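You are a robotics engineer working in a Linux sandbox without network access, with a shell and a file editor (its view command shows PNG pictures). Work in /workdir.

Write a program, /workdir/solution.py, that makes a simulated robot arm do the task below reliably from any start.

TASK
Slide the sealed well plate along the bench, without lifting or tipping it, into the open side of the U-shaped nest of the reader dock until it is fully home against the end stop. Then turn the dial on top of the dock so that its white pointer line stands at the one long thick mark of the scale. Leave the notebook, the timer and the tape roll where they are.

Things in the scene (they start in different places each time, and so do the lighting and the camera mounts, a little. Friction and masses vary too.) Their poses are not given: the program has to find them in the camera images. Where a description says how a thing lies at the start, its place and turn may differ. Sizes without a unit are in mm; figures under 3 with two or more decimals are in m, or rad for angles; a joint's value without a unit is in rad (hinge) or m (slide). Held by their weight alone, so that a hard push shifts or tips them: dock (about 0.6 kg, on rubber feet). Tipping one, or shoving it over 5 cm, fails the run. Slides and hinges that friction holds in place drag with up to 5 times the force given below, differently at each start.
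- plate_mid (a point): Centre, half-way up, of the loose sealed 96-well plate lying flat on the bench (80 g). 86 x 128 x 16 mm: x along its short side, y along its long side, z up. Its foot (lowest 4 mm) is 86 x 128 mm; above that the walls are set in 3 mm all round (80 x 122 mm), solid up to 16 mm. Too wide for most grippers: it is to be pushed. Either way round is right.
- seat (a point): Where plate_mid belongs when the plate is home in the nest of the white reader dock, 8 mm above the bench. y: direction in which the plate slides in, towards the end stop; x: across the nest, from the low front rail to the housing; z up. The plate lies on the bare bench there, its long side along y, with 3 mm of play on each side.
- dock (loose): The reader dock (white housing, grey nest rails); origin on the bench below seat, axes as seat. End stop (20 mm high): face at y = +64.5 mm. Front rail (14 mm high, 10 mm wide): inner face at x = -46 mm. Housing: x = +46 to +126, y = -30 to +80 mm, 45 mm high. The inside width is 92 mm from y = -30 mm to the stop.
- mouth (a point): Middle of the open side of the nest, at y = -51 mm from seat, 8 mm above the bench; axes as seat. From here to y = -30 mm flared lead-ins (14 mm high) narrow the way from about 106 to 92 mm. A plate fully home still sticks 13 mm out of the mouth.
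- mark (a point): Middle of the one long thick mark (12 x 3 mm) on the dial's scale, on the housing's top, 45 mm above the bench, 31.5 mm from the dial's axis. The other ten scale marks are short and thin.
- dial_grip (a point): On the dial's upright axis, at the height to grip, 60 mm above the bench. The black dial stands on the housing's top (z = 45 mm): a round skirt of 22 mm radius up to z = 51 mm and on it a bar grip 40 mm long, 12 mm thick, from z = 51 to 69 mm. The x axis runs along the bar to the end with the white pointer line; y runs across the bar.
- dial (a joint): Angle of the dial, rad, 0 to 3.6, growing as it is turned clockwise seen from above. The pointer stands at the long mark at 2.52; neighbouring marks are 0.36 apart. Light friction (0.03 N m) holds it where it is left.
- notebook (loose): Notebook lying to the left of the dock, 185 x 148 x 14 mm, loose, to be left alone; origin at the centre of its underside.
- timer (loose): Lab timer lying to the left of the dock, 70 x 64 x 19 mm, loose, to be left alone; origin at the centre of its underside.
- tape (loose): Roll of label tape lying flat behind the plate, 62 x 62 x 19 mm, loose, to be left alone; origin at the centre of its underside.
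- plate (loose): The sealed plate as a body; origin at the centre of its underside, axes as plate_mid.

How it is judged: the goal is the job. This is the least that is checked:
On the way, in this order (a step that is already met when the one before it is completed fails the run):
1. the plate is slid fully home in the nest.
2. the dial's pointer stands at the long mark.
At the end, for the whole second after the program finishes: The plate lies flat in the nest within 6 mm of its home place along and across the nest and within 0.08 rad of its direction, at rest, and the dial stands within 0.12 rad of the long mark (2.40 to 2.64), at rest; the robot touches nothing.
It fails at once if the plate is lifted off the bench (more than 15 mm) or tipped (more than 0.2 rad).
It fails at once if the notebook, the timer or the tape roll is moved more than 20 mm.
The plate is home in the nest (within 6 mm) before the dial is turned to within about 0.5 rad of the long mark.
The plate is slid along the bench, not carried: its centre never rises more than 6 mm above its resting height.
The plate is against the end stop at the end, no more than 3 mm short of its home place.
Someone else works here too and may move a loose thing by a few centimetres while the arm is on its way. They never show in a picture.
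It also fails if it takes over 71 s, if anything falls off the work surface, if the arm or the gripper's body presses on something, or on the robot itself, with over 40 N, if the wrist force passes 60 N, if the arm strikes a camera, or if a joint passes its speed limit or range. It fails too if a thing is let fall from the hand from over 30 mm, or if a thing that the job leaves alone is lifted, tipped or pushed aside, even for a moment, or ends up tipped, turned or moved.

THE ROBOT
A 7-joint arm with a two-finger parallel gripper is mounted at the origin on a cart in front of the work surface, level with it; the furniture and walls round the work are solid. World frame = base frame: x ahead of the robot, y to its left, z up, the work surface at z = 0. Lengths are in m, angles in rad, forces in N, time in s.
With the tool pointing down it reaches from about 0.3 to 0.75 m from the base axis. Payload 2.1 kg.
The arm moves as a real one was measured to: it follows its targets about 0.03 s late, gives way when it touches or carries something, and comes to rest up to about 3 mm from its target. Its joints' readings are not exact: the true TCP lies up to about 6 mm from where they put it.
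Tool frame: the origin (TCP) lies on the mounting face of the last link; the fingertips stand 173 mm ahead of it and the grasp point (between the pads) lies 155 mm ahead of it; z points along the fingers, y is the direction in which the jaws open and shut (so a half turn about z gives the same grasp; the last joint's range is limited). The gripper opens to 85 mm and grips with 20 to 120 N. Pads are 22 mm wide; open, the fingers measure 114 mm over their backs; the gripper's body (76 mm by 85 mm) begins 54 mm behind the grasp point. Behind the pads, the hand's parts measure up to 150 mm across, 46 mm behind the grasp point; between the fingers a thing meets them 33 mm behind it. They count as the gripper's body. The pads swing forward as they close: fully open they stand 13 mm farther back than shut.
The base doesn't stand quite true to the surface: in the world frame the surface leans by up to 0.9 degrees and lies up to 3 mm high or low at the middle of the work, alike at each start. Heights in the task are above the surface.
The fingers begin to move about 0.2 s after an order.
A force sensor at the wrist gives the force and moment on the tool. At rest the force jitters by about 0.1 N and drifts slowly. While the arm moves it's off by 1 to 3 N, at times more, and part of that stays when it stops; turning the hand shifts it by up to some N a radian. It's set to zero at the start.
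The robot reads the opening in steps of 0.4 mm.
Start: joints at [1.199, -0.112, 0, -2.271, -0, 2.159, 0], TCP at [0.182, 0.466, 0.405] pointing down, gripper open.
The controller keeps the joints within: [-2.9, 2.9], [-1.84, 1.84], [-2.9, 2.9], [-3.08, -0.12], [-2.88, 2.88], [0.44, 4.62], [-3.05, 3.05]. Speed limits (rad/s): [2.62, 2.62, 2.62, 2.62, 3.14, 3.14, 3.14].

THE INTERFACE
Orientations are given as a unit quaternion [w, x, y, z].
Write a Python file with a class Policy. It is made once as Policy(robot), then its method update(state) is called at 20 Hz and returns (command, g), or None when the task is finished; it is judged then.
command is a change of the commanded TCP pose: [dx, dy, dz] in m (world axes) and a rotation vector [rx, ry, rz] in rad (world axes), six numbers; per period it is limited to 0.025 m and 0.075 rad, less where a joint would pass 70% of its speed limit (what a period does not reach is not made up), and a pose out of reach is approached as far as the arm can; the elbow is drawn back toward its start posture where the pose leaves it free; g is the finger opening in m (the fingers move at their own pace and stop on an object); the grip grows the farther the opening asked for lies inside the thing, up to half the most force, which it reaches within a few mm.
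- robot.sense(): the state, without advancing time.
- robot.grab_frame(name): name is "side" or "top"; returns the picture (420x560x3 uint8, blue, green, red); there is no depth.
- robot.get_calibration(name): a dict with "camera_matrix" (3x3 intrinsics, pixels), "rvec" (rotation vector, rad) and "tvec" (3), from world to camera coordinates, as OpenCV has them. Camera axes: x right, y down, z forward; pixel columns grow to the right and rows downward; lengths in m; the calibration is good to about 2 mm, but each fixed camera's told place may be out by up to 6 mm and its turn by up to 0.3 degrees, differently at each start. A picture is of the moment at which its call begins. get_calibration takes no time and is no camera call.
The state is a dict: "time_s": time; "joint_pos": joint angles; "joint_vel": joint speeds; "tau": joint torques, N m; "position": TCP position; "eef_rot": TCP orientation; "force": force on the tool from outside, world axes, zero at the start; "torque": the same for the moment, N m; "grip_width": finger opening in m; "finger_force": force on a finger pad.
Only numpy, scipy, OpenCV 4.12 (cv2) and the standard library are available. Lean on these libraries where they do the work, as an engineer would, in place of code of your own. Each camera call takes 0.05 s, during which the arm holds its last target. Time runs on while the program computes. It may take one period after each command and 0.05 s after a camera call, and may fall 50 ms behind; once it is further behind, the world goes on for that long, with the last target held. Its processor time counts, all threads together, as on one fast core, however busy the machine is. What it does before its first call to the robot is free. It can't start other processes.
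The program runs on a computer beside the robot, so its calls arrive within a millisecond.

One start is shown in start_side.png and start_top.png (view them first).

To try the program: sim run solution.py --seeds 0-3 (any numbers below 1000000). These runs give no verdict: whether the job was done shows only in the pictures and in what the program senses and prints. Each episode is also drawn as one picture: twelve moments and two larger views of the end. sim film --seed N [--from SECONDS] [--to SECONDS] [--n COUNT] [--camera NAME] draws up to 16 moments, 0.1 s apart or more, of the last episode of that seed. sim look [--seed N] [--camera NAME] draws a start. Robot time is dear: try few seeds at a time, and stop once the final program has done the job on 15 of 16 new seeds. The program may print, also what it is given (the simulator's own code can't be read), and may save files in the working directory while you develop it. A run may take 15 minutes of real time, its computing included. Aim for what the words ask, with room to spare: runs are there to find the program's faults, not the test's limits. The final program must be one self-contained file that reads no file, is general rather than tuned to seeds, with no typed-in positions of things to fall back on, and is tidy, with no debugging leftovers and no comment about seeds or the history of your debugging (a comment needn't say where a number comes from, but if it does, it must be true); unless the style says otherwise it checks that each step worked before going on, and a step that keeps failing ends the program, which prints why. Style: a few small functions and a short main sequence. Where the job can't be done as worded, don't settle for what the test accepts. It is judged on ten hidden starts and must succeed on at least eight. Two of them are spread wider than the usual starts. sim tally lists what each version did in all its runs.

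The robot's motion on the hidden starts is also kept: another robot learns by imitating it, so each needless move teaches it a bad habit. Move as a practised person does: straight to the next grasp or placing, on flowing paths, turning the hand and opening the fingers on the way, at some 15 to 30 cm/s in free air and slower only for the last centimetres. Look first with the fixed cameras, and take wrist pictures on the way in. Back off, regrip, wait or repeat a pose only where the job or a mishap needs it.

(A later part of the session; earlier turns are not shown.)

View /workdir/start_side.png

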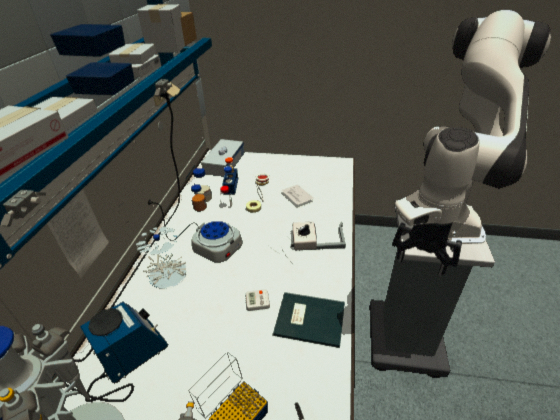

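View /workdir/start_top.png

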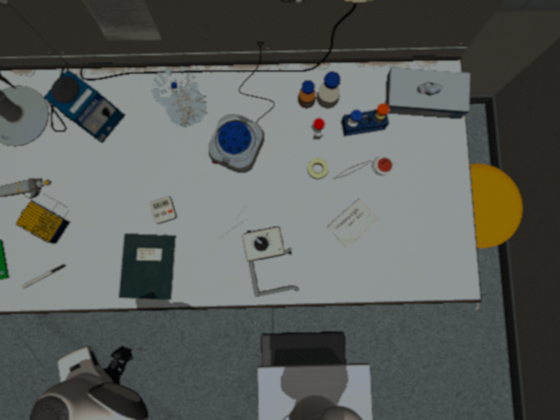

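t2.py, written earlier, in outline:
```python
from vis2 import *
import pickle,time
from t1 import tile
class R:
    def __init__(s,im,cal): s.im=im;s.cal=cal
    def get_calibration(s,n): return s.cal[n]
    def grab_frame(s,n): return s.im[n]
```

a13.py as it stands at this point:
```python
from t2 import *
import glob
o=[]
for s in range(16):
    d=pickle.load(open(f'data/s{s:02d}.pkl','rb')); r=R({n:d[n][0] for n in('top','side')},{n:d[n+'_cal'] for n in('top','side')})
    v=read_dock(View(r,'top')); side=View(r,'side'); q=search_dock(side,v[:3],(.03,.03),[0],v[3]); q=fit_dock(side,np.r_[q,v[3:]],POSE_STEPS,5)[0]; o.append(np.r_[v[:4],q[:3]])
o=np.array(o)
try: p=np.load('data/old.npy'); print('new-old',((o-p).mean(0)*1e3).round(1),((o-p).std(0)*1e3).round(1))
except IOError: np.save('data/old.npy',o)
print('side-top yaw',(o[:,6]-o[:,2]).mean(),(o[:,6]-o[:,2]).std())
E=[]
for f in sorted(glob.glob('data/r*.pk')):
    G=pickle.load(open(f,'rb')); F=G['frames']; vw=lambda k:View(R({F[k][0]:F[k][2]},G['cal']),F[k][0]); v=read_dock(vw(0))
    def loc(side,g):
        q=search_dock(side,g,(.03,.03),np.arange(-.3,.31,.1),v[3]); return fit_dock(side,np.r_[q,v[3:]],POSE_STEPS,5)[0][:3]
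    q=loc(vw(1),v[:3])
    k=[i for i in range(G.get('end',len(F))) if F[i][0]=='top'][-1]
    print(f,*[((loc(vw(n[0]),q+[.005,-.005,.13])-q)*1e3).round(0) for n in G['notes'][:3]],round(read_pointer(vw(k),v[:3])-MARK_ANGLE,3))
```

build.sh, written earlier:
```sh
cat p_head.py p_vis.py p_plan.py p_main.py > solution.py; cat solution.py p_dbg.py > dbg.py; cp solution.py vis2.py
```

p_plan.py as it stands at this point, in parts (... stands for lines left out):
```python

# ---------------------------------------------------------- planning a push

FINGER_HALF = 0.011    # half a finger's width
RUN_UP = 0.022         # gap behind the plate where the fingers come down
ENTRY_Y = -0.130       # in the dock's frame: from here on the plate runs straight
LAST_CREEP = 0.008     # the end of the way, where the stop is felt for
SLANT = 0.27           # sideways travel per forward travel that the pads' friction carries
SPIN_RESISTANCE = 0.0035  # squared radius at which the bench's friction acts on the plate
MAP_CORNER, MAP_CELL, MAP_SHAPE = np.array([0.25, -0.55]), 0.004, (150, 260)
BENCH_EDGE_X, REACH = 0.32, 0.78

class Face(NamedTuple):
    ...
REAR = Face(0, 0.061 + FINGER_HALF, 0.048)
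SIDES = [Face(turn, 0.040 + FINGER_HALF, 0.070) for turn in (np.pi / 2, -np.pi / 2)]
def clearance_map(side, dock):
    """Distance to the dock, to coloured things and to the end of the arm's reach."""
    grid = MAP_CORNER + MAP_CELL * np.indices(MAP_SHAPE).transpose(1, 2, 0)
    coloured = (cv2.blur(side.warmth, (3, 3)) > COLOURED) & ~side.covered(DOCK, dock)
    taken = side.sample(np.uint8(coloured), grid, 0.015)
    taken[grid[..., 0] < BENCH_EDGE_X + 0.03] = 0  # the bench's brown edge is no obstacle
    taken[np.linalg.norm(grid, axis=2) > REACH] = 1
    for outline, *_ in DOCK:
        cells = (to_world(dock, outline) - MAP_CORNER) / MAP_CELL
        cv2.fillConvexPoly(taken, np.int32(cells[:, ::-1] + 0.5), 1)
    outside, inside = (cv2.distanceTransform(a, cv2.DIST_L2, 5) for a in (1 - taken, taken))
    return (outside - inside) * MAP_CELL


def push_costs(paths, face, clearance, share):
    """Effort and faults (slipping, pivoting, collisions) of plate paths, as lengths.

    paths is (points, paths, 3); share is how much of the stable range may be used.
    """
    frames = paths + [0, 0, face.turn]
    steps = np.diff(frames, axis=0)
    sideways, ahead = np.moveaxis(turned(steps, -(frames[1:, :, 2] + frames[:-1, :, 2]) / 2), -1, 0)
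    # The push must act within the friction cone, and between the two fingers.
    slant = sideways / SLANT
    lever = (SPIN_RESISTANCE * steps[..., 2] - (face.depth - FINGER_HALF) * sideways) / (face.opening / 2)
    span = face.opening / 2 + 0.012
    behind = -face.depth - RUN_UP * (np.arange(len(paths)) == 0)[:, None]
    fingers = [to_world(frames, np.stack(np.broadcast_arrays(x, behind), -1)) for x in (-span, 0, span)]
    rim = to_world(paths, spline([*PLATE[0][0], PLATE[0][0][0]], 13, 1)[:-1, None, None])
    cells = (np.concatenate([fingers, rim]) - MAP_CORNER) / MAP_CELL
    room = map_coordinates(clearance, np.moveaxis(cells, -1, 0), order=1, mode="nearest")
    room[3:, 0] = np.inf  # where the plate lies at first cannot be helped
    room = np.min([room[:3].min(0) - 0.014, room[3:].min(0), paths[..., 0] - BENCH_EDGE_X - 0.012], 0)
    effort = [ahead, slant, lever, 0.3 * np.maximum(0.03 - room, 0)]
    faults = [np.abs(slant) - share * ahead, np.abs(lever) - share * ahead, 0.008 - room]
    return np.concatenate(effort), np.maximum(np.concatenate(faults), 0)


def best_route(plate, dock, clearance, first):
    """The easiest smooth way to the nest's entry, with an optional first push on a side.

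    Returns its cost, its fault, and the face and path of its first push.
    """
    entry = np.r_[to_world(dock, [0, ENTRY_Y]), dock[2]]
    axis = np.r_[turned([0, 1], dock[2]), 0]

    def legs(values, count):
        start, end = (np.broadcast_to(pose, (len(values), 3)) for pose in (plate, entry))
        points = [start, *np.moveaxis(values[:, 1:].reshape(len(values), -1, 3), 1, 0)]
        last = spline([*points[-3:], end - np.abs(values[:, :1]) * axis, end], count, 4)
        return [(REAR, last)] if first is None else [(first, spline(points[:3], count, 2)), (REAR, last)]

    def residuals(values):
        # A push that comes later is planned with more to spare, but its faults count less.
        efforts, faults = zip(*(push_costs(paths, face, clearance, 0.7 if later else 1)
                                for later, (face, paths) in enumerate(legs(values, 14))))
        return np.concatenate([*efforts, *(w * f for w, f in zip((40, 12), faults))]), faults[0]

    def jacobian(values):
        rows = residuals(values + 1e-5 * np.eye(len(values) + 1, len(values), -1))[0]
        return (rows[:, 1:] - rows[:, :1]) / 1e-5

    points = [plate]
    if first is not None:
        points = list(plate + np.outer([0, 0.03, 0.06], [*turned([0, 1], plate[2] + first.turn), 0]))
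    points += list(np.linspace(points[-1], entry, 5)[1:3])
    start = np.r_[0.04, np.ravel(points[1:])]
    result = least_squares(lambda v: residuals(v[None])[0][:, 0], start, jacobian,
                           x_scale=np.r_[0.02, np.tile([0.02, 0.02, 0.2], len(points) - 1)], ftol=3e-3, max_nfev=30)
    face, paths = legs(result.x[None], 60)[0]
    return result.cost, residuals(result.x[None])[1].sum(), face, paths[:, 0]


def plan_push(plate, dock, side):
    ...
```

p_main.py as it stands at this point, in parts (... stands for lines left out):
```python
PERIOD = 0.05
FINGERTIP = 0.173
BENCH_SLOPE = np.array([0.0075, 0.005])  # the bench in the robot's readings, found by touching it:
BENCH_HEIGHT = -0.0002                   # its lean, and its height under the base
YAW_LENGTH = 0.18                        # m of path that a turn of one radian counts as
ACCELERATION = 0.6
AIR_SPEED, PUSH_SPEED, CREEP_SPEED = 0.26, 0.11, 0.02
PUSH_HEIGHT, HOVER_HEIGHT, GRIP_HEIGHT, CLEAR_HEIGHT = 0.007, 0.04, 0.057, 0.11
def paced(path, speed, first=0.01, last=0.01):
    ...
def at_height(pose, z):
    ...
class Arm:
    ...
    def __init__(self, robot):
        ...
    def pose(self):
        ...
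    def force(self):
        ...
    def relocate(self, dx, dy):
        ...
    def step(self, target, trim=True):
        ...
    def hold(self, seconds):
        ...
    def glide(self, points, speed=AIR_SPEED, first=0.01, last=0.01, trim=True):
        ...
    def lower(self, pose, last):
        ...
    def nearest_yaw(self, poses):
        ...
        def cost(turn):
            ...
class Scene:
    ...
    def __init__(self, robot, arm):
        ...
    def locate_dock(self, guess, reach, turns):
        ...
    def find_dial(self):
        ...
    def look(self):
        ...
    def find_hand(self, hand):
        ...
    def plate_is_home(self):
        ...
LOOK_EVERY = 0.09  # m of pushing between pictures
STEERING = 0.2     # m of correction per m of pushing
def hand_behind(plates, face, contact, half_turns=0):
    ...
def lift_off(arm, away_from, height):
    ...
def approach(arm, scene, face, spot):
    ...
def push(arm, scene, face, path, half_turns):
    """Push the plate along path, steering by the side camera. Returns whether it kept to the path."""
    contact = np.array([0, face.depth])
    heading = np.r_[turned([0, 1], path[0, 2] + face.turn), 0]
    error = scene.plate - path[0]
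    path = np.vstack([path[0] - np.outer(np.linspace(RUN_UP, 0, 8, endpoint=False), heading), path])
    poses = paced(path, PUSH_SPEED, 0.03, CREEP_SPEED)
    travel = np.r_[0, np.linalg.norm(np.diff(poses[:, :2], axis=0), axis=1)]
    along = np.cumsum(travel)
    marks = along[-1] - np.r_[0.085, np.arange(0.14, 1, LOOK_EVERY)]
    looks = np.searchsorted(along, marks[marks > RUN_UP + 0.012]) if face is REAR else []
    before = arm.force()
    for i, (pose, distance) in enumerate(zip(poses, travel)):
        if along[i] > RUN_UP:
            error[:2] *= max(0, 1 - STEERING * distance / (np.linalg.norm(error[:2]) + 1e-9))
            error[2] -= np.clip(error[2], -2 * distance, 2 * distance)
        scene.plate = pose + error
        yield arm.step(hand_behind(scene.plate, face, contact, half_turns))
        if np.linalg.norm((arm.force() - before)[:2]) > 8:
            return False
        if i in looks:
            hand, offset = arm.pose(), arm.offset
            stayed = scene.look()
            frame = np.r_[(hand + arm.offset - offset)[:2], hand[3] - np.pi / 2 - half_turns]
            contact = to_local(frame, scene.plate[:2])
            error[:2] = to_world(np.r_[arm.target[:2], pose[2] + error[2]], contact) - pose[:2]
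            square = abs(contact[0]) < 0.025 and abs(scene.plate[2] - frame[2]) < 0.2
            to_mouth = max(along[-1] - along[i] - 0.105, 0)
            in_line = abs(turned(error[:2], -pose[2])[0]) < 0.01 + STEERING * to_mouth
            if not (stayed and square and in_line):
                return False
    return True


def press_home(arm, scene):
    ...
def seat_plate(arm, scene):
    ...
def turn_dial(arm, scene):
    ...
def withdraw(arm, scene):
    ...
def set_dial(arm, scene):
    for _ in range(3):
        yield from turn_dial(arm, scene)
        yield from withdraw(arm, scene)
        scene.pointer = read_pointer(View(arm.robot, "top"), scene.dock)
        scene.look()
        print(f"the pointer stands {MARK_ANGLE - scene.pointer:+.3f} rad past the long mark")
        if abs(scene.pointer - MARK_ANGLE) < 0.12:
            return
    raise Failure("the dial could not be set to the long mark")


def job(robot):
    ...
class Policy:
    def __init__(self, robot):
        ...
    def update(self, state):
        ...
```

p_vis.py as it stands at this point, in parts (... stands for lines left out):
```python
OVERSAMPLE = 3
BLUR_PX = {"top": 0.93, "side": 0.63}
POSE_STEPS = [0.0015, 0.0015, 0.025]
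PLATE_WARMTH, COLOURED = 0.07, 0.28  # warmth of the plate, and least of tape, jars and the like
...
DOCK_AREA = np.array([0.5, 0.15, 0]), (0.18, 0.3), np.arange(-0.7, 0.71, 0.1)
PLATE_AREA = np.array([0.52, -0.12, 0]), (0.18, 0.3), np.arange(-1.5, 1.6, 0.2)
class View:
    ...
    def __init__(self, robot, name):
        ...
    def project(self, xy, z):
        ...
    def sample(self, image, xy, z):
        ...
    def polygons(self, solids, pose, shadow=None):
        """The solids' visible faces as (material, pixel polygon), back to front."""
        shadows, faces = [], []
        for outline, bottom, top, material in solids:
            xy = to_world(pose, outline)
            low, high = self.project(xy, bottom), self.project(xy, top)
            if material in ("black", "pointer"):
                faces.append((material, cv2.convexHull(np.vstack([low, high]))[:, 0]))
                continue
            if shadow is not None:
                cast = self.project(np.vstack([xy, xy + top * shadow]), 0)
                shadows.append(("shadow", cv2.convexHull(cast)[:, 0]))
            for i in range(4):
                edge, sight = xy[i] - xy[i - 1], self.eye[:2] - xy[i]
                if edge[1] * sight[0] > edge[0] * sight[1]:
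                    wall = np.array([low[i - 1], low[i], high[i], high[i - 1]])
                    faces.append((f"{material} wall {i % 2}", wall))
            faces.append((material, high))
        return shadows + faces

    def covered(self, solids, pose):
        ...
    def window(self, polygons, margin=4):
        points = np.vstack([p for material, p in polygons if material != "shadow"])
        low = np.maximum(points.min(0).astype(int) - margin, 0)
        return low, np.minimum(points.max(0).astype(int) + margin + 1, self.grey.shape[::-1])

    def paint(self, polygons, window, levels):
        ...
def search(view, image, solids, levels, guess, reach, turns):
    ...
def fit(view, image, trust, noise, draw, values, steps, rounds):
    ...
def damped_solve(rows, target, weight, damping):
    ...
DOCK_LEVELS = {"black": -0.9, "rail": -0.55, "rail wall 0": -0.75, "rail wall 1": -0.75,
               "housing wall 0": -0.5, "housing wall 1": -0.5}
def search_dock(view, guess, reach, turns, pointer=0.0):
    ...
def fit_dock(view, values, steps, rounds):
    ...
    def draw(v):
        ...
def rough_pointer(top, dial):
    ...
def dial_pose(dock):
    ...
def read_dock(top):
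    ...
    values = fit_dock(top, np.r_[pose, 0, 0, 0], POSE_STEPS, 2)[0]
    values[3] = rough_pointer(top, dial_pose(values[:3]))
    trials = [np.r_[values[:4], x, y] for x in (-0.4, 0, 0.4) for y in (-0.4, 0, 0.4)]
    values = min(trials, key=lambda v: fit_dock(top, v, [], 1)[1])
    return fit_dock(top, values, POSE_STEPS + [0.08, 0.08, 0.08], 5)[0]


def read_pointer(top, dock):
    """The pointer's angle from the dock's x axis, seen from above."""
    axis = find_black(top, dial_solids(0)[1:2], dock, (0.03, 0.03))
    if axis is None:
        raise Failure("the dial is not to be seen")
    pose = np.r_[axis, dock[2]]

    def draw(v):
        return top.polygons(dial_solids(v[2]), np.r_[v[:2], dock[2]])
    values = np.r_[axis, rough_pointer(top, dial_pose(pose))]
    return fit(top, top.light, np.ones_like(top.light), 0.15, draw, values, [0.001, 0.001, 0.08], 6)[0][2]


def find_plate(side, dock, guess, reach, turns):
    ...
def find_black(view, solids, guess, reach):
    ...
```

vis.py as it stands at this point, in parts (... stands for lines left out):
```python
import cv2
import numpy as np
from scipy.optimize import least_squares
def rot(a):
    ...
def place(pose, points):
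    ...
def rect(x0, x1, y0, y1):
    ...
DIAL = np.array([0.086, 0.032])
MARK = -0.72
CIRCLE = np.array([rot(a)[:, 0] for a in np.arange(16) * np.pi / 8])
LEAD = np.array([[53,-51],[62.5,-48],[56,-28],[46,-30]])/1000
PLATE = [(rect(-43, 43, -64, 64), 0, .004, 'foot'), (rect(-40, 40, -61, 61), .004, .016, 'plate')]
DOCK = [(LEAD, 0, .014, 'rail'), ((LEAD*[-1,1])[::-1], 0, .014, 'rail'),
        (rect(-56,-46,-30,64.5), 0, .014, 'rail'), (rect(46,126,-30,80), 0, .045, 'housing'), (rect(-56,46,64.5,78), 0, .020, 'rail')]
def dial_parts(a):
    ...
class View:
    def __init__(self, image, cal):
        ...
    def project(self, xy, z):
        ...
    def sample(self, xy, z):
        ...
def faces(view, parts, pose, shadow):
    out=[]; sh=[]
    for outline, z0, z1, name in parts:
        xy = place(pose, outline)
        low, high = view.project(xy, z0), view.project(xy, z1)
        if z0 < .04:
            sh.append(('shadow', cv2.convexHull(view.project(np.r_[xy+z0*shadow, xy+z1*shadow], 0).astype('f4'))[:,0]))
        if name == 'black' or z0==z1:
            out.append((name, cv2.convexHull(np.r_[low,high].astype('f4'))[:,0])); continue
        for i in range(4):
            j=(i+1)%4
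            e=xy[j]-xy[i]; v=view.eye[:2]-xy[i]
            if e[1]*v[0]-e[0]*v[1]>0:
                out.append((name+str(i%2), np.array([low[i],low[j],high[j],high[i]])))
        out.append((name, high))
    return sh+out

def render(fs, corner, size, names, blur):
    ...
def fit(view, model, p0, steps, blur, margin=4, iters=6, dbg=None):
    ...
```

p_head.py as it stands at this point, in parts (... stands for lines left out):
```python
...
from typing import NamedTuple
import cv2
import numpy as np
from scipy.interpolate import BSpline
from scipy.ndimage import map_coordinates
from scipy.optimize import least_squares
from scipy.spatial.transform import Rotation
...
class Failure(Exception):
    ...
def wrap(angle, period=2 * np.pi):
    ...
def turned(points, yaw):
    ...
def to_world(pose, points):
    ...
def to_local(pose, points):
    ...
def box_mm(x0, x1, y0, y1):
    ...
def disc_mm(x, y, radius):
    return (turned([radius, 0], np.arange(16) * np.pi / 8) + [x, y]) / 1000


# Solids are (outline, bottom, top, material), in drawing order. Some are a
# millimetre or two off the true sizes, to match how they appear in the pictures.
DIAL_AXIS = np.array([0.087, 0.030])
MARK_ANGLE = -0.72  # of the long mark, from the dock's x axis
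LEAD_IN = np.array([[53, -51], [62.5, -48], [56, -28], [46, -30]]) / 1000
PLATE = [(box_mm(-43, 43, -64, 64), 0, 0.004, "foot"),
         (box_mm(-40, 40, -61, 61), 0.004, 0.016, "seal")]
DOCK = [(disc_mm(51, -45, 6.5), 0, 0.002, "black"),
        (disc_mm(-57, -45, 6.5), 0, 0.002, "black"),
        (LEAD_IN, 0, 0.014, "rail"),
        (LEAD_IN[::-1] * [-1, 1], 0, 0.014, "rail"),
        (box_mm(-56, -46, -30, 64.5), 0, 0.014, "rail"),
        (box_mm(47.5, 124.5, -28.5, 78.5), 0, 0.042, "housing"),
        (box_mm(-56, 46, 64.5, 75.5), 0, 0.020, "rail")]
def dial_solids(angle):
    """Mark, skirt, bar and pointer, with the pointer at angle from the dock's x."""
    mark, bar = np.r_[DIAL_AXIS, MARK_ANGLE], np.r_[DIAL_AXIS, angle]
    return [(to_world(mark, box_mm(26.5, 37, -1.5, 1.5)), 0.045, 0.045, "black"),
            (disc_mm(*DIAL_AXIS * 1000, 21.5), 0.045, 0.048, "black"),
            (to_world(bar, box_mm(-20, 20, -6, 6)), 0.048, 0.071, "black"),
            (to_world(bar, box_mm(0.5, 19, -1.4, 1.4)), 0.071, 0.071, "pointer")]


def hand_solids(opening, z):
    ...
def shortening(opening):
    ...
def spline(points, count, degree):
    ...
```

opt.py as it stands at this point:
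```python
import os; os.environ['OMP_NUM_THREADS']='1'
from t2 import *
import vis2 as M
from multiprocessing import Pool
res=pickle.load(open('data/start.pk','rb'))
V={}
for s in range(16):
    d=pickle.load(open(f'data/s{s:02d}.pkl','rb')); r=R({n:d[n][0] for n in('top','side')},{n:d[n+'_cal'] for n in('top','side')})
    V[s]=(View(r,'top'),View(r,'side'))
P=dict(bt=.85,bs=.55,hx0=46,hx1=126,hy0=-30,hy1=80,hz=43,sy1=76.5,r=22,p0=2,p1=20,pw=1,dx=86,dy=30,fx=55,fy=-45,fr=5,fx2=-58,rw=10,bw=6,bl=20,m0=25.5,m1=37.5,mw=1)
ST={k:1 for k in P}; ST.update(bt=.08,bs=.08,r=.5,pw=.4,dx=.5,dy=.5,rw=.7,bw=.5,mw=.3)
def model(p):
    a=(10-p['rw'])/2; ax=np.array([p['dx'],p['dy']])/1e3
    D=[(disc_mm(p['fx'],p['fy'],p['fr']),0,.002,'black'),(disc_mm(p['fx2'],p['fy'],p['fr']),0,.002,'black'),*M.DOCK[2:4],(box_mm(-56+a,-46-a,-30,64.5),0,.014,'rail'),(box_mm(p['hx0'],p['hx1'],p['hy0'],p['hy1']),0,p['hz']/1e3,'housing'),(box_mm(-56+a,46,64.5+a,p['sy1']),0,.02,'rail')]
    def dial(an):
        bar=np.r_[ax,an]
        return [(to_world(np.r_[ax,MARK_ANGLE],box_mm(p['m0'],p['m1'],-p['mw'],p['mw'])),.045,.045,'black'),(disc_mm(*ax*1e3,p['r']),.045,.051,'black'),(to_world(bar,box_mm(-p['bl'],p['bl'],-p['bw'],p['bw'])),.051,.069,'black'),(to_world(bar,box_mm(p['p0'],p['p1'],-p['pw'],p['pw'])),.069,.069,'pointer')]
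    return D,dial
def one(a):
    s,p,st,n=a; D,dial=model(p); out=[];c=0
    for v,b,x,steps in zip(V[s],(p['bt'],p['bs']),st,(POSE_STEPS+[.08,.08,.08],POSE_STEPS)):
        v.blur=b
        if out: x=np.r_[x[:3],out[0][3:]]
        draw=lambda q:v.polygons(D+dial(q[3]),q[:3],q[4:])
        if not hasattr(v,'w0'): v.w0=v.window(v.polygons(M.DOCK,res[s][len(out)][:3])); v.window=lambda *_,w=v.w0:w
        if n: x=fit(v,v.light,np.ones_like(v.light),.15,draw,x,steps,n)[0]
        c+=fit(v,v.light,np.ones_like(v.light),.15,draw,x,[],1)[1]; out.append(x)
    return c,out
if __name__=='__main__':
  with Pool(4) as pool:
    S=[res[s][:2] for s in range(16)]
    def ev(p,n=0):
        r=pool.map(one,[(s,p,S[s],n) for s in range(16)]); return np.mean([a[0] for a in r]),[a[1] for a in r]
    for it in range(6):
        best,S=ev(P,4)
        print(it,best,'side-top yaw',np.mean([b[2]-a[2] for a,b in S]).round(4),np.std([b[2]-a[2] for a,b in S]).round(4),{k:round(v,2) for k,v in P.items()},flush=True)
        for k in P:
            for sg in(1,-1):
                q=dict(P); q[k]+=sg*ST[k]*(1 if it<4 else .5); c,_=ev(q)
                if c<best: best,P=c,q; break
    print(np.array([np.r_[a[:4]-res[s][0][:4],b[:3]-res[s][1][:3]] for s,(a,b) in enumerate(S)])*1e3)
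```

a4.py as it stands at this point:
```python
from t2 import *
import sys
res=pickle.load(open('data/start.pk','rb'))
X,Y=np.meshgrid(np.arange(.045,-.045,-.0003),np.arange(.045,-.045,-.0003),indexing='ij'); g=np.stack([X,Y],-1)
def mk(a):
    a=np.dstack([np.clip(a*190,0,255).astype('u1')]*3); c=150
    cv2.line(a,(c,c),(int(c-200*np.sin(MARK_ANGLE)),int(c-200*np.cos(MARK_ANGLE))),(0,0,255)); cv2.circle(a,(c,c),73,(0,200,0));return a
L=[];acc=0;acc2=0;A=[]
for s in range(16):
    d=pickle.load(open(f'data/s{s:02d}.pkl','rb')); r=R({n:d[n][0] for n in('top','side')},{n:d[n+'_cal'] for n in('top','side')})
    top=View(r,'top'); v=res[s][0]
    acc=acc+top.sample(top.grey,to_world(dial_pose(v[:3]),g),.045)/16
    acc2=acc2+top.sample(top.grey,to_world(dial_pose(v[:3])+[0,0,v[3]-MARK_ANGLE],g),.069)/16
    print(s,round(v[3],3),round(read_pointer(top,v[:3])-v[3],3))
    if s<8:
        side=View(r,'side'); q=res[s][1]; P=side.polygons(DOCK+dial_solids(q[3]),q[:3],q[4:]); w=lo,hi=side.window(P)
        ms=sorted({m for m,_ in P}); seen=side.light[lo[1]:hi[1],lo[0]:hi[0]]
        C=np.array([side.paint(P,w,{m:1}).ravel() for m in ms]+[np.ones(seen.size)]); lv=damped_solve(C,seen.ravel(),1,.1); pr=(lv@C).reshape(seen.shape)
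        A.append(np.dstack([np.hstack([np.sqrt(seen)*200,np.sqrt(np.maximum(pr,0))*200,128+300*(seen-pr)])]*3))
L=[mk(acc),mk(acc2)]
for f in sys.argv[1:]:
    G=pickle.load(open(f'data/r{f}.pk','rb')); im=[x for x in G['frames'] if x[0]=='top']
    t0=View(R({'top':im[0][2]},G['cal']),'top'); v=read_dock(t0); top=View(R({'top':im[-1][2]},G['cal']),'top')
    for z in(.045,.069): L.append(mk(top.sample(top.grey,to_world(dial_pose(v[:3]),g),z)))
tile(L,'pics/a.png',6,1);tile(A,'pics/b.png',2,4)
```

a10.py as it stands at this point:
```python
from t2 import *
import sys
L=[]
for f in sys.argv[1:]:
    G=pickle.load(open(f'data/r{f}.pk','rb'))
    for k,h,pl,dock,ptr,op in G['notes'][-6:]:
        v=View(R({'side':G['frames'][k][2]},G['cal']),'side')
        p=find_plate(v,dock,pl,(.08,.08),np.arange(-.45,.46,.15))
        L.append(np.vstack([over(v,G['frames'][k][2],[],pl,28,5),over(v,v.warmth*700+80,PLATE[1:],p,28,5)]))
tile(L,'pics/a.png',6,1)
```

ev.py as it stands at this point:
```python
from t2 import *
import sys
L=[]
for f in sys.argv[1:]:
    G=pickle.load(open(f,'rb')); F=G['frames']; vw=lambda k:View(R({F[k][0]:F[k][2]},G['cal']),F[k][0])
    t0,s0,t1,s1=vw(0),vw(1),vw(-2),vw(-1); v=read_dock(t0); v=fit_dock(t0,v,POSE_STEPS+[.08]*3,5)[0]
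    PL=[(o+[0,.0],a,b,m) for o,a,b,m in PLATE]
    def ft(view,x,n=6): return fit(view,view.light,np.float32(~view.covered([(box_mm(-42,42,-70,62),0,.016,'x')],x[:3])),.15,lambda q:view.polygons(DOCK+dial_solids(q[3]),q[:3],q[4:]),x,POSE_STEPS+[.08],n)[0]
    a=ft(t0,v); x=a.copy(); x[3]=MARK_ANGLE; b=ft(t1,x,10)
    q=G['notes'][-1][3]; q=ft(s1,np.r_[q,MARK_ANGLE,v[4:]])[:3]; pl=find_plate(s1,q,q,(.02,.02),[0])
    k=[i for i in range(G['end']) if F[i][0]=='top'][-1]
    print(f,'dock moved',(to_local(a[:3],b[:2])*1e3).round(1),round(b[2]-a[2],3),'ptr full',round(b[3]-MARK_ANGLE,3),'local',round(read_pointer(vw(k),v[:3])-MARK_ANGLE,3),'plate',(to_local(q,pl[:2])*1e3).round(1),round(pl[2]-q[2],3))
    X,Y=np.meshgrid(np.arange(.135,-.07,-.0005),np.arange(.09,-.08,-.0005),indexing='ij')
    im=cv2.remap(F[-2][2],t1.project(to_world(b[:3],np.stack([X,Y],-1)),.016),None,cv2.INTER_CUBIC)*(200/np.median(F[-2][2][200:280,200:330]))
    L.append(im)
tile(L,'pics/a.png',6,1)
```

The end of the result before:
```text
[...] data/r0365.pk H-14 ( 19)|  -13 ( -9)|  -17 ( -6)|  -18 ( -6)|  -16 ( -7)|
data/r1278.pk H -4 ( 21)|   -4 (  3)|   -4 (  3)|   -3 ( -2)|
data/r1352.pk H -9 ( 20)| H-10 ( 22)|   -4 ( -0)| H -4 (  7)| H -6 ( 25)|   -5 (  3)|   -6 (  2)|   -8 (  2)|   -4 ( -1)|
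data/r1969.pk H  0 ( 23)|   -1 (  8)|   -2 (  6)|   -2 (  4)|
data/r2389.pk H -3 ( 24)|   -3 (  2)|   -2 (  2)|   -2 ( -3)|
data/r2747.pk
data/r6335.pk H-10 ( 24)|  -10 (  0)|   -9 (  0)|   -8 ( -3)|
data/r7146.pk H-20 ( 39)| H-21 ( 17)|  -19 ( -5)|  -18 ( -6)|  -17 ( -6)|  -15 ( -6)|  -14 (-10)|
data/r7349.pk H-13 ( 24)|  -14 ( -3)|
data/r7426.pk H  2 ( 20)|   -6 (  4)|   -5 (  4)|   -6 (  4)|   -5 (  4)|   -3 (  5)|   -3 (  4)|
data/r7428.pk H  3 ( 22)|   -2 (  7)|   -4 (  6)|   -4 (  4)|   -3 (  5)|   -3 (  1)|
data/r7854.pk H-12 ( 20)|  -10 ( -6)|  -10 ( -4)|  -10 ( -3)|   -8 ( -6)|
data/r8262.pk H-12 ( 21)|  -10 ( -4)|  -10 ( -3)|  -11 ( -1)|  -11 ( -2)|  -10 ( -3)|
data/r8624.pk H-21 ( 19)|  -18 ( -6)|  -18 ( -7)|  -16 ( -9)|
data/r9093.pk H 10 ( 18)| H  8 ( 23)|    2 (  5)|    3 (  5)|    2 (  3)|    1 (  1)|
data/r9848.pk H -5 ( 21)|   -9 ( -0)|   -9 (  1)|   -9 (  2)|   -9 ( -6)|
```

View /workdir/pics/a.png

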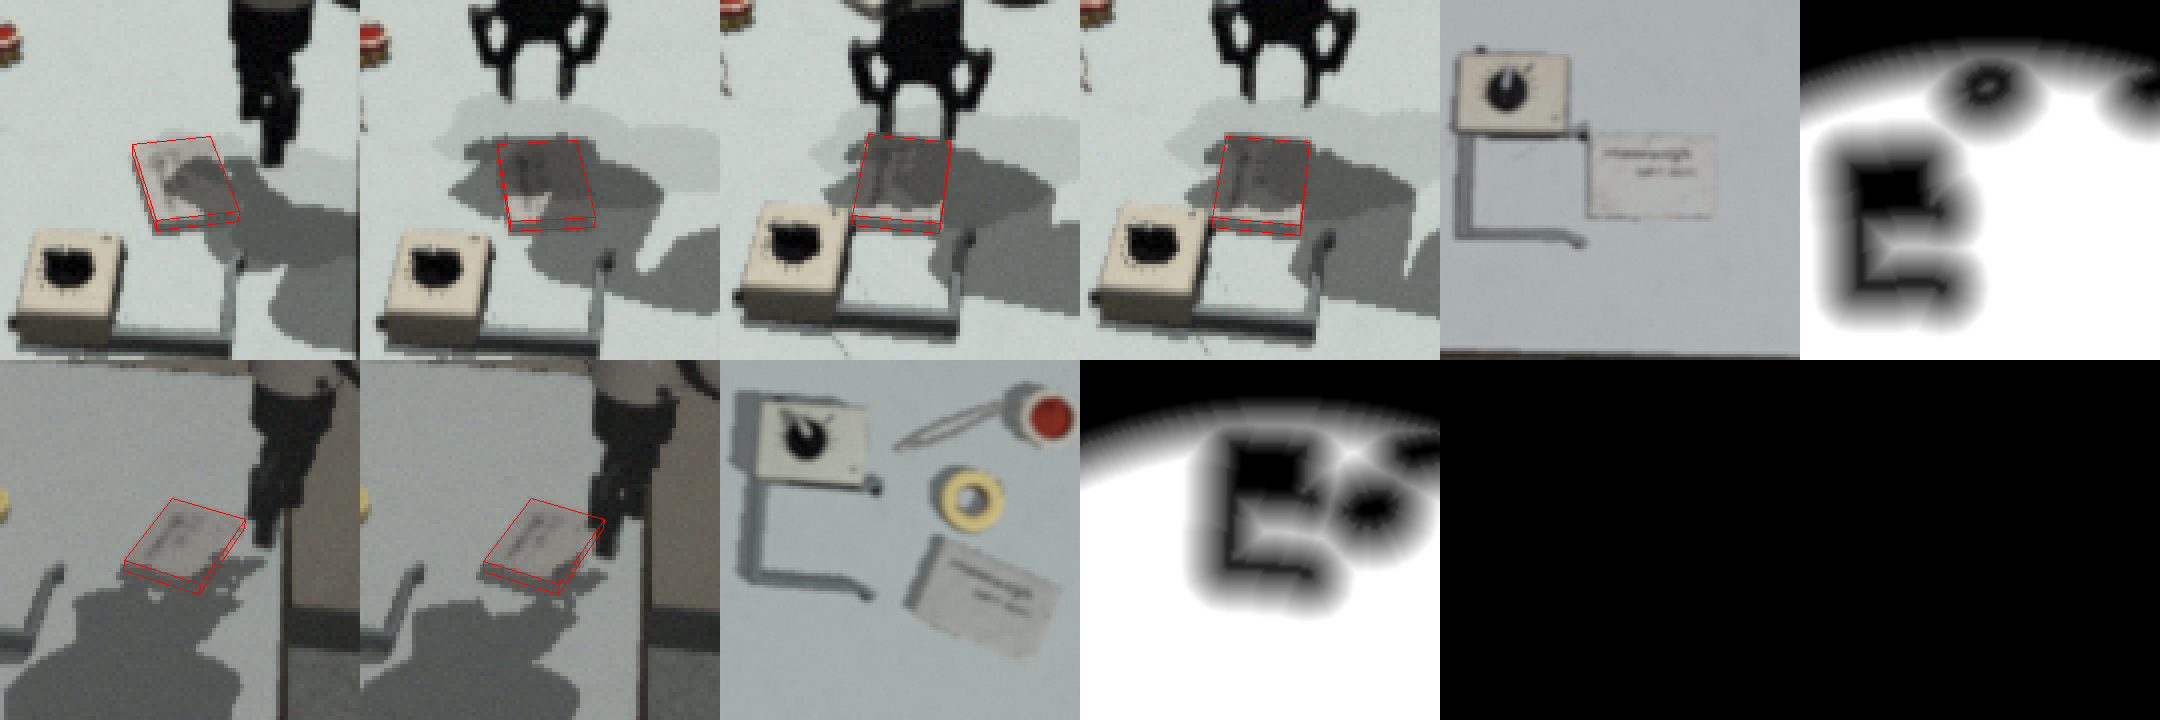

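```bash
cd /workdir; cat > a15.py <<'E'
from t2 import *
d=pickle.load(open('data/s00.pkl','rb')); cal={n:d[n+'_cal'] for n in('top','side')}
def tape(top):
    g=np.mgrid[.35:.85:.002,-.35:.3:.002].transpose(1,2,0); im=top.im
    y=top.sample(np.float32(np.minimum(im[...,1],im[...,2]))-im[...,0],g,.019); k=np.zeros((45,45),'f4'); cv2.circle(k,(22,22),15,1,-1); cv2.circle(k,(22,22),8,0,-1)
    r=cv2.filter2D(y,-1,k-k.mean()); i=np.unravel_index(r.argmax(),r.shape); return g[i]
for s in [*range(16),*range(100,140)]:
    if s<16: e=pickle.load(open(f'data/s{s:02d}.pkl','rb')); im=e['top'][0]; c={'top':e['top_cal']}
    else: im=cv2.imread(f'looks/{s}_top.png'); c=cal
    top=View(R({'top':im},c),'top'); top.im=im; v=read_dock(top); t=tape(top); print(s,t.round(2),(to_local(v[:3],t)*1e3).round(),end=' | ' if s%3 else '\n')
G=pickle.load(open('data/r2747.pk','rb'))
for k in(0,-2):
    top=View(R({'top':G['frames'][k][2]},G['cal']),'top'); top.im=G['frames'][k][2]; v=read_dock(top); t=tape(top); print('\n117',v[:3],t,to_local(v[:3],t))
E
python3 a15.py; sim tally | tail -4
```

```text
0 [0.74 0.01] [281. -96.]
1 [0.73 0.  ] [ 137. -277.] | 2 [0.75 0.  ] [ 222. -163.] | 3 [ 0.74 -0.03] [ 193. -114.]
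4 [ 0.73 -0.03] [ 279. -125.] | 5 [0.69 0.  ] [ 290. -181.] | 6 [ 0.71 -0.  ] [280. -91.]
7 [0.75 0.01] [ 232. -139.] | 8 [ 0.71 -0.02] [ 190. -245.] | 9 [ 0.74 -0.  ] [ 273. -117.]
10 [0.71 0.  ] [ 225. -122.] | 11 [ 0.69 -0.02] [ 344. -186.] | 12 [ 0.74 -0.02] [ 333. -230.]
13 [0.68 0.03] [ 263. -169.] | 14 [0.7  0.03] [243. -16.] | 15 [ 0.68 -0.  ] [ 253. -197.]
100 [0.76 0.03] [185. -16.] | 101 [0.72 0.04] [ 225. -121.] | 102 [0.72 0.01] [ 205. -125.]
103 [0.69 0.05] [ 227. -106.] | 104 [0.73 0.01] [243. -90.] | 105 [ 0.72 -0.  ] [ 139. -187.]
106 [0.73 0.04] [270. -64.] | 107 [0.85 0.3 ] [321. 212.] | 108 [0.72 0.02] [ 225. -184.]
109 [ 0.68 -0.01] [ 258. -167.] | 110 [ 0.73 -0.02] [ 232. -151.] | 111 [0.85 0.3 ] [369.  73.]
112 [0.72 0.03] [223. -62.] | 113 [ 0.76 -0.01] [ 204. -101.] | 114 [0.78 0.04] [236.  23.]
115 [0.85 0.3 ] [402.  51.] | 116 [0.74 0.04] [ 226. -159.] | 117 [ 0.65 -0.15] [  45. -138.]
118 [0.72 0.05] [ 221. -200.] | 119 [0.69 0.04] [ 218. -148.] | 120 [0.74 0.03] [287. -33.]
121 [0.71 0.02] [266. -88.] | 122 [0.77 0.04] [209. -42.] | 123 [ 0.76 -0.01] [ 325. -104.]
124 [ 0.75 -0.07] [ 195. -225.] | 125 [ 0.75 -0.  ] [ 265. -215.] | 126 [0.74 0.02] [ 129. -149.]
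127 [ 0.72 -0.  ] [180. -96.] | 128 [ 0.64 -0.09] [  22. -131.] | 129 [ 0.75 -0.04] [ 282. -277.]
130 [0.78 0.02] [ 313. -200.] | 131 [0.75 0.01] [ 341. -176.] | 132 [0.73 0.03] [ 258. -118.]
133 [0.71 0.02] [ 251. -195.] | 134 [ 0.69 -0.02] [ 148. -244.] | 135 [ 0.73 -0.  ] [ 196. -153.]
136 [ 0.73 -0.  ] [ 227. -162.] | 137 [0.73 0.05] [270.  -1.] | 138 [0.74 0.04] [ 251. -195.]
139 [0.74 0.01] [ 358. -125.] | 
117 [ 0.599  -0.004  -0.0709] [ 0.634 -0.148] [ 0.0451 -0.1412]

117 [ 0.599  -0.004  -0.0706] [ 0.634 -0.148] [ 0.0451 -0.1412]
version 7, cal.py: 1 runs, on seeds 10; peak wrist force 4 N, highest fall 0 mm, largest shift of a thing to be left alone 0 mm
version 8, dbg.py: 4 runs, on seeds 11,101,117,132; peak wrist force 6 N, highest fall 0 mm, largest shift of a thing to be left alone 0 mm
version 9, fake.py: 1 runs, on seeds 12; peak wrist force 4 N, highest fall 0 mm, largest shift of a thing to be left alone 0 mm
The program as it stands hasn't run.
```

```bash
cd /workdir; python3 - <<'E'
def rep(a,b):
    global s
    assert a in s,a
    s=s.replace(a,b)
def cut(a,b,new):
    global s
    i=s.index(a); j=s.index(b,i); s=s[:i]+new+s[j:]
s=open('p_plan.py').read()
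rep("ENTRY_Y = -0.130 ","SQUARING = 0.010       # a push on the rear wall starts straight for this far\nENTRY_Y = -0.130 ")
rep("    taken[np.linalg.norm","    taken = cv2.dilate(taken, None, iterations=2)\n    taken[np.linalg.norm")
rep('''"""Distance to the dock, to coloured things and to the end of the arm's reach."""''','''"""Distance to the dock, to coloured things (with a rim) and to the end of the arm's reach."""''')
cut("def push_costs","    frames = paths",'''def push_costs(paths, face, clearance, share):
    """Effort, slip and free room along plate paths (points, paths, 3), all as lengths.

    share is how much of the range of stable pushes may be used.
    """
''')
cut("    effort = [ahead",'\n\ndef best_route','''    slip = np.maximum(np.abs(np.vstack([slant, lever])) - share * np.vstack([ahead, ahead]), 0)
    return np.vstack([ahead, slant / share, lever / share, 0.3 * np.maximum(0.03 - room, 0)]), slip, room
''')
rep('''    room[3:, 0] = np.inf  # where the plate lies at first cannot be helped
''','''    room[3:, 0] = 1  # where the plate lies at first cannot be helped
''')
rep("behind = -face.depth - RUN_UP * (np","behind = -face.depth - (RUN_UP + SQUARING * (face is REAR)) * (np")
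s=s[:s.index("def best_route")]+'''class Route(NamedTuple):
    """A way to the nest's entry; face, path and slip are those of its first push."""
    face: Face
    path: np.ndarray
    slip: float
    room: float
    cost: float


def advanced(poses, distance, turn=0):
    """The poses moved along their own y axis, turned by turn."""
    step = turned([0, 1], poses[..., 2] + turn) * np.expand_dims(distance, -1)
    return poses + np.insert(step, 2, 0, axis=-1)


def best_route(plate, entry, clearance, first):
    """The easiest smooth way to entry, with an optional first push on a side."""
    def legs(values, count):
        """values: the length of the final straight, then the curves' control poses."""
        start, end = (np.tile(pose, (len(values), 1)) for pose in (plate, entry))
        points = [start, *np.moveaxis(values[:, 1:].reshape(len(values), -1, 3), 1, 0)]
        last = [advanced(points[-3], SQUARING), *points[-2:], advanced(end, -np.abs(values[:, 0])), end]
        rear = [(REAR, spline(last, count, 4))]
        return rear if first is None else [(first, spline(points[:3], count, 2))] + rear

    def costs(values):
        # A push that comes later is planned with more to spare.
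        return [push_costs(paths, face, clearance, share) for (face, paths), share in zip(legs(values, 14), (0.9, 0.4))]

    def residuals(values):
        return np.vstack([np.vstack([effort, weight * slip, 12 * np.maximum(0.008 - room, 0)])
                          for (effort, slip, room), weight in zip(costs(values), (40, 12))])

    def jacobian(values):
        rows = residuals(values + 1e-5 * np.eye(len(values) + 1, len(values), -1))
        return (rows[:, 1:] - rows[:, :1]) / 1e-5

    points = [plate] if first is None else [advanced(plate, d, first.turn) for d in (0, 0.03, 0.06)]
    points += list(np.linspace(points[-1], entry, 5)[1:3])
    scale = np.r_[0.02, np.tile([0.02, 0.02, 0.2], len(points) - 1)]
    best = least_squares(lambda v: residuals(v[None])[:, 0], np.r_[0.04, np.ravel(points[1:])], jacobian,
                         x_scale=scale, ftol=3e-3, max_nfev=30)
    face, paths = legs(best.x[None], 60)[0]
    _, slips, rooms = zip(*costs(best.x[None]))
    return Route(face, paths[:, 0], slips[0].sum(), np.min(rooms), best.cost)


def plan_push(plate, dock, side):
    """The next push as (face, plate path). A push on the rear wall ends just short of home."""
    end = advanced(dock, -LAST_CREEP)
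    (x, y), (front_x, _) = to_local(dock, to_world(plate, [[0, 0], [0, 0.064]]))
    lined_up = y > ENTRY_Y - 0.03 and max(abs(x), abs(front_x)) < 0.005
    if lined_up or (y > -0.1 and abs(x) < 0.015):
        return REAR, np.linspace(advanced(dock, min(y, -LAST_CREEP - 0.001)), end, 30)
    entry = advanced(dock, max(ENTRY_Y, y + SQUARING) if abs(x) < 0.03 else ENTRY_Y)
    clearance = clearance_map(side, dock)
    route = best_route(plate, entry, clearance, None)
    if route.slip > 0.002 or route.room < 0:
        route = min([route] + [best_route(plate, entry, clearance, face) for face in SIDES], key=lambda r: r.cost)
    if route.room < -0.006:
        raise Failure("the plate has no free way into the nest: something to be left alone lies in it")
    if route.face is not REAR:
        return route.face, route.path
    return REAR, np.vstack([np.linspace(plate, route.path[0], 4)[:-1], route.path, np.linspace(entry, end, 30)[1:]])

'''
open('p_plan.py','w').write(s)
s=open('p_main.py').read()
rep("np.r_[0.085,","np.r_[0.09,")
rep('''    heading = np.r_[turned([0, 1], path[0, 2] + face.turn), 0]
''','')
rep("np.vstack([path[0] - np.outer(np.linspace(RUN_UP, 0, 8, endpoint=False), heading), path])","np.vstack([np.linspace(advanced(path[0], -RUN_UP, face.turn), path[0], 8)[:-1], path])")
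rep("read_pointer(View(arm.robot, \"top\"), scene.dock)","read_pointer(View(arm.robot, \"top\"), scene.dock, scene.shadow)")
open('p_main.py','w').write(s)
s=open('p_vis.py').read()
rep("def read_pointer(top, dock):","def read_pointer(top, dock, shadow):")
rep('''        return top.polygons(dial_solids(v[2]), np.r_[v[:2], dock[2]])
''','''        return top.polygons(dial_solids(v[2]), np.r_[v[:2], dock[2]], shadow)
''')
rep('''            if material in ("black", "pointer"):
''','''            if shadow is not None and material != "pointer":
                ground = HOUSING_TOP if bottom >= HOUSING_TOP else 0
                cast = cv2.convexHull(self.project(np.vstack([xy, xy + (top - ground) * shadow]), ground))[:, 0]
                faces.insert(floor if ground else 0, ("housing shadow" if ground else "shadow", cast))
            if material in ("black", "pointer"):
''')
cut("            if shadow is not None:\n","            for i in range(4)","")
rep("        shadows, faces = [], []\n","        faces, floor = [], 0\n")
rep("            faces.append((material, high))\n        return shadows + faces","            faces.append((material, high))\n            floor = len(faces)\n        return faces")
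rep('if material != "shadow"])','if "shadow" not in material])')
rep('''as (material, pixel polygon), back to front."""''','''and shadows as (material, pixel polygon), back to front."""''')
open('p_vis.py','w').write(s)
s=open('p_head.py').read()
rep("MARK_ANGLE = ","HOUSING_TOP = 0.045\nMARK_ANGLE = ")
rep("0.045, 0.045,","HOUSING_TOP, HOUSING_TOP,"); rep("0.045, 0.048","HOUSING_TOP, 0.048")
open('p_head.py','w').write(s)
E
sh build.sh; sed -i 's/read_pointer(vw(k),v\[:3\])/read_pointer(vw(k),v[:3],v[4:])/' a13.py ev.py; python3 a13.py
cat > t4.py <<'E'
import os; os.environ['OMP_NUM_THREADS']='1'
from t2 import *
import collections
from multiprocessing import Pool
res=pickle.load(open('data/start.pk','rb')); V={}
for s in range(16):
    d=pickle.load(open(f'data/s{s:02d}.pkl','rb')); V[s]=View(R({'side':d['side'][0]},{'side':d['side_cal']}),'side')
def run(pl,dock,side,rng):
    seq=[];o=[]
    for i in range(6):
        try: face,path=plan_push(pl,dock,side)
        except Failure: seq.append('FAIL');break
        seq.append(round(face.turn/1.57)); o.append(np.r_[to_local(dock,pl[:2]),pl[2]-dock[2]].round(3).tolist())
        if face==REAR:break
        pl=path[-1]+rng.normal(size=3)*[.002,.002,.015]
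    return seq,o
def one(i):
    rng=np.random.default_rng(i); s=rng.integers(16); dock=res[s][1][:3]
    if i<16: s=i; dock=res[s][1][:3]; pl=res[s][2]
    elif i<500: pl=np.array([rng.uniform(.39,.61),rng.uniform(-.3,.03),rng.uniform(-.8,.8)])
    else: pl=np.r_[to_world(dock,[rng.choice([-1,1])*rng.uniform(.007,.02),-.115]),dock[2]+rng.normal()*.03]
    if i<500 and to_local(dock,to_world(pl,PLATE[0][0]))[:,1].max()>-.06: return None
    return (i,s,*run(pl,dock,V[s],rng))
with Pool(4) as p: Rr=[r for r in p.map(one,range(540)) if r]
print(collections.Counter(str(r[2]) for r in Rr if r[0]<500)); print(collections.Counter(str(r[2]) for r in Rr if r[0]>=500))
for r in Rr:
    if r[0]<16 or len(r[2])>2 or 'FAIL' in r[2]: print(*r)
for f in('7349','2747'):
    G=pickle.load(open(f'data/r{f}.pk','rb'))
    for k,h,pl,dock,*_ in G['notes']: print(f,run(pl,dock,View(R({'side':G['frames'][k][2]},G['cal']),'side'),np.random.default_rng(0)))
E
python3 t4.py
```

```text
new-old [-0.2 -0.  -0.4 13.5 -0.1 -0.   0.1] [ 0.3  0.1  0.6 30.1  0.1  0.1  2. ]
side-top yaw 0.01445557527901127 0.007109081999438371
data/r0365.pk [ 2. -3. 33.] [ 4. -2. 31.] [ 1. -3. 54.] 0.037
data/r1278.pk [-0. -0.  1.] [-0. -0.  1.] [-0. -0.  1.] -0.025
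data/r1352.pk [0. 0. 0.] [0. 0. 1.] [0. 0. 1.] 0.009
data/r1969.pk [ 0. -0.  6.] [ 1. -0.  6.] [ 0. -0.  6.] 0.044
data/r2389.pk [0. 0. 3.] [-0.  0.  1.] [0. 0. 1.] 0.02
data/r2747.pk [-0. -0.  2.] [ 0. -0.  3.] 1.238
data/r6335.pk [-0. -0.  0.] [-0. -0. -0.] [-0. -0. -1.] 0.026
data/r7146.pk [0. 0. 4.] [0. 0. 4.] [ 0. -0.  4.] 0.018
data/r7349.pk [ 0.  1. 11.] [ 0.  1. 10.] [  2.  18. -25.] 0.531
data/r7426.pk [0. 0. 7.] [-0.  0.  7.] [0. 0. 7.] 0.009
data/r7428.pk [ 0.  0. -1.] [ 0.  0. -1.] [ 0.  0. -1.] 0.677
data/r7854.pk [0. 0. 5.] [0. 0. 4.] [ 0. -0.  3.] 0.02
data/r8262.pk [0. 0. 3.] [ 0. -0.  2.] [ 0. -0.  2.] 0.026
data/r8624.pk [ 0. -0.  2.] [ 0. -0.  2.] [ 0. -0.  2.] 0.014
data/r9093.pk [0. 0. 1.] [0. 0. 2.] [ 0. -0.  0.] 0.04
data/r9848.pk [0. 0. 1.] [0. 0. 1.] [0. 0. 2.] 0.014
Counter({'[0]': 250, '[1, 0]': 127, '[-1, 0]': 73, "['FAIL']": 12, '[-1, 1, 0]': 3, '[1, -1, 1, 0]': 2, "[1, 'FAIL']": 1})
Counter({'[-1, 1, 0]': 19, '[1, -1, 0]': 10, '[1, 1, 0]': 3, '[-1, 1, -1, 0]': 3, '[1, 0]': 2, '[1, -1, 1, 1, 0]': 1, '[1, 1, -1, -1, 0]': 1, '[-1, 0]': 1})
0 0 [1, 0] [[0.063, -0.152, 0.885], [0.008, -0.192, 0.169]]
1 1 [0] [[-0.122, -0.463, -0.535]]
2 2 [0] [[0.012, -0.297, -0.345]]
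3 3 [-1, 0] [[-0.079, -0.197, -0.466], [-0.011, -0.211, -0.087]]
4 4 [1, 0] [[0.077, -0.205, 0.005], [0.001, -0.198, 0.034]]
5 5 [0] [[0.015, -0.302, 0.104]]
6 6 [0] [[0.149, -0.352, -0.008]]
7 7 [-1, 0] [[-0.018, -0.205, 0.651], [0.012, -0.182, 0.197]]
8 8 [0] [[-0.024, -0.42, -0.203]]
9 9 [1, 0] [[0.118, -0.207, 0.542], [0.009, -0.235, 0.106]]
10 10 [0] [[0.022, -0.413, 0.36]]
11 11 [0] [[0.072, -0.274, 0.239]]
12 12 [0] [[0.145, -0.345, -0.062]]
13 13 [1, 0] [[0.129, -0.326, -0.223], [-0.003, -0.291, 0.013]]
14 14 [-1, 0] [[-0.078, -0.253, 0.02], [-0.005, -0.247, -0.067]]
15 15 [0] [[0.201, -0.449, 0.105]]
29 14 [1, -1, 1, 0] [[0.016, -0.143, -0.52], [-0.005, -0.129, -0.191], [-0.001, -0.13, -0.123], [-0.004, -0.131, -0.116]]
40 8 [1, -1, 1, 0] [[0.023, -0.183, -0.816], [-0.012, -0.153, -0.266], [0.0, -0.16, -0.134], [-0.003, -0.158, -0.08]]
81 0 [-1, 1, 0] [[-0.013, -0.166, 0.361], [0.008, -0.156, 0.143], [0.004, -0.159, 0.079]]
91 11 ['FAIL'] []
118 6 ['FAIL'] []
135 7 [-1, 1, 0] [[-0.065, -0.179, 0.886], [0.008, -0.137, 0.124], [-0.0, -0.136, 0.058]]
146 14 [-1, 1, 0] [[-0.016, -0.17, -0.402], [0.001, -0.18, -0.179], [-0.008, -0.179, -0.115]]
150 8 ['FAIL'] []
179 15 ['FAIL'] []
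249 11 ['FAIL'] []
323 13 ['FAIL'] []
330 8 ['FAIL'] []
373 9 [1, 'FAIL'] [[0.044, -0.14, -0.785]]
410 5 ['FAIL'] []
427 15 ['FAIL'] []
469 0 ['FAIL'] []
484 15 ['FAIL'] []
491 5 ['FAIL'] []
500 10 [1, -1, 1, 1, 0] [[0.018, -0.115, -0.009], [-0.002, -0.114, -0.114], [0.004, -0.119, -0.109], [-0.006, -0.118, -0.041], [-0.005, -0.118, -0.044]]
501 14 [1, -1, 0] [[0.015, -0.115, -0.009], [-0.006, -0.122, 0.151], [0.002, -0.12, 0.043]]
502 3 [-1, 1, 0] [[-0.012, -0.115, -0.014], [0.002, -0.122, -0.078], [-0.003, -0.126, -0.036]]
503 4 [-1, 1, 0] [[-0.01, -0.115, -0.034], [0.002, -0.121, -0.059], [-0.001, -0.123, 0.007]]
504 14 [-1, 1, 0] [[-0.007, -0.115, 0.047], [0.003, -0.118, -0.086], [-0.005, -0.118, -0.036]]
505 12 [1, -1, 0] [[0.016, -0.115, 0.013], [-0.01, -0.123, 0.001], [0.001, -0.127, 0.05]]
506 9 [-1, 1, 0] [[-0.012, -0.115, 0.02], [0.004, -0.12, -0.052], [-0.004, -0.123, 0.001]]
507 11 [-1, 1, 0] [[-0.01, -0.115, 0.043], [0.009, -0.12, -0.059], [-0.003, -0.124, -0.001]]
508 8 [1, -1, 0] [[0.01, -0.115, 0.026], [-0.003, -0.119, 0.043], [-0.0, -0.122, -0.003]]
509 15 [-1, 1, 0] [[-0.019, -0.115, -0.0], [0.002, -0.123, -0.057], [-0.002, -0.125, -0.026]]
510 4 [1, 1, 0] [[0.013, -0.115, -0.026], [-0.007, -0.117, -0.094], [-0.004, -0.118, -0.069]]
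511 12 [1, -1, 0] [[0.013, -0.115, 0.005], [-0.007, -0.124, -0.051], [0.003, -0.125, 0.025]]
512 5 [-1, 1, 0] [[-0.019, -0.115, -0.006], [0.005, -0.124, -0.03], [0.0, -0.129, 0.0]]
513 15 [-1, 1, -1, 0] [[-0.01, -0.115, 0.007], [0.002, -0.12, -0.05], [-0.004, -0.122, 0.019], [0.001, -0.125, 0.008]]
514 14 [1, -1, 0] [[0.017, -0.115, 0.012], [-0.006, -0.123, 0.04], [-0.0, -0.126, 0.015]]
515 2 [1, 1, -1, -1, 0] [[0.008, -0.115, -0.037], [-0.006, -0.115, -0.11], [-0.011, -0.115, -0.065], [-0.004, -0.118, 0.055], [0.001, -0.121, 0.061]]
516 3 [-1, 1, 0] [[-0.016, -0.115, 0.007], [0.005, -0.123, -0.065], [-0.0, -0.125, 0.023]]
517 9 [1, -1, 0] [[0.012, -0.115, 0.042], [-0.006, -0.123, 0.024], [-0.0, -0.123, 0.027]]
518 4 [-1, 1, 0] [[-0.019, -0.115, 0.008], [0.001, -0.124, -0.067], [-0.001, -0.125, -0.024]]
519 10 [-1, 1, 0] [[-0.007, -0.115, 0.004], [0.003, -0.121, -0.068], [-0.0, -0.123, -0.055]]
520 4 [-1, 1, -1, 0] [[-0.012, -0.115, 0.006], [0.001, -0.118, -0.081], [-0.006, -0.119, -0.014], [-0.003, -0.122, -0.058]]
522 6 [-1, 1, 0] [[-0.016, -0.115, -0.071], [0.005, -0.129, -0.01], [-0.001, -0.131, -0.009]]
524 1 [-1, 1, 0] [[-0.014, -0.115, 0.0], [0.007, -0.12, -0.065], [-0.003, -0.123, -0.002]]
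525 11 [1, -1, 0] [[0.007, -0.115, 0.005], [-0.008, -0.122, 0.036], [0.001, -0.123, -0.011]]
526 8 [-1, 1, 0] [[-0.008, -0.115, 0.04], [0.005, -0.122, -0.065], [-0.002, -0.119, 0.017]]
527 14 [1, -1, 0] [[0.013, -0.115, 0.041], [-0.007, -0.122, 0.107], [0.003, -0.12, 0.048]]
528 0 [1, 1, 0] [[0.01, -0.115, -0.032], [-0.004, -0.12, -0.154], [-0.005, -0.118, -0.128]]
529 3 [-1, 1, 0] [[-0.012, -0.115, -0.031], [0.004, -0.117, -0.051], [-0.003, -0.12, -0.021]]
530 4 [-1, 1, 0] [[0.009, -0.115, 0.008], [0.012, -0.12, -0.111], [-0.004, -0.124, -0.009]]
531 8 [1, 1, 0] [[0.019, -0.115, 0.048], [-0.001, -0.119, -0.117], [-0.002, -0.119, -0.064]]
532 12 [-1, 1, 0] [[-0.008, -0.115, 0.002], [0.003, -0.12, -0.071], [-0.002, -0.122, -0.058]]
533 9 [1, -1, 0] [[0.015, -0.115, 0.007], [-0.008, -0.125, 0.081], [0.001, -0.126, -0.014]]
534 11 [-1, 1, -1, 0] [[-0.019, -0.115, 0.07], [0.004, -0.12, -0.072], [-0.008, -0.125, 0.076], [0.001, -0.121, -0.023]]
535 4 [1, -1, 0] [[0.01, -0.115, -0.006], [-0.006, -0.124, 0.033], [0.0, -0.126, -0.029]]
536 13 [-1, 1, 0] [[-0.008, -0.115, 0.001], [-0.0, -0.118, -0.086], [-0.004, -0.12, -0.044]]
537 4 [-1, 1, 0] [[-0.018, -0.115, -0.038], [0.003, -0.123, -0.042], [-0.0, -0.126, 0.021]]
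539 4 [-1, 1, 0] [[-0.013, -0.115, -0.033], [0.003, -0.119, -0.062], [-0.004, -0.126, 0.002]]
7349 ([-1, 1, -1, 1, 0], [[0.001, -0.155, 0.295], [0.008, -0.152, 0.203], [0.003, -0.155, 0.129], [0.007, -0.153, 0.096], [-0.002, -0.156, 0.023]])
7349 ([1, -1, 0], [[0.008, -0.15, 0.21], [0.001, -0.153, 0.125], [0.004, -0.154, 0.099]])
7349 ([1, -1, 1, 0], [[0.008, -0.114, 0.001], [-0.008, -0.121, 0.089], [0.004, -0.123, -0.07], [0.002, -0.122, -0.043]])
7349 ([1, -1, 0], [[0.009, -0.113, 0.028], [-0.008, -0.121, 0.116], [0.002, -0.123, 0.043]])
2747 (['FAIL'], [])
2747 (['FAIL'], [])
```

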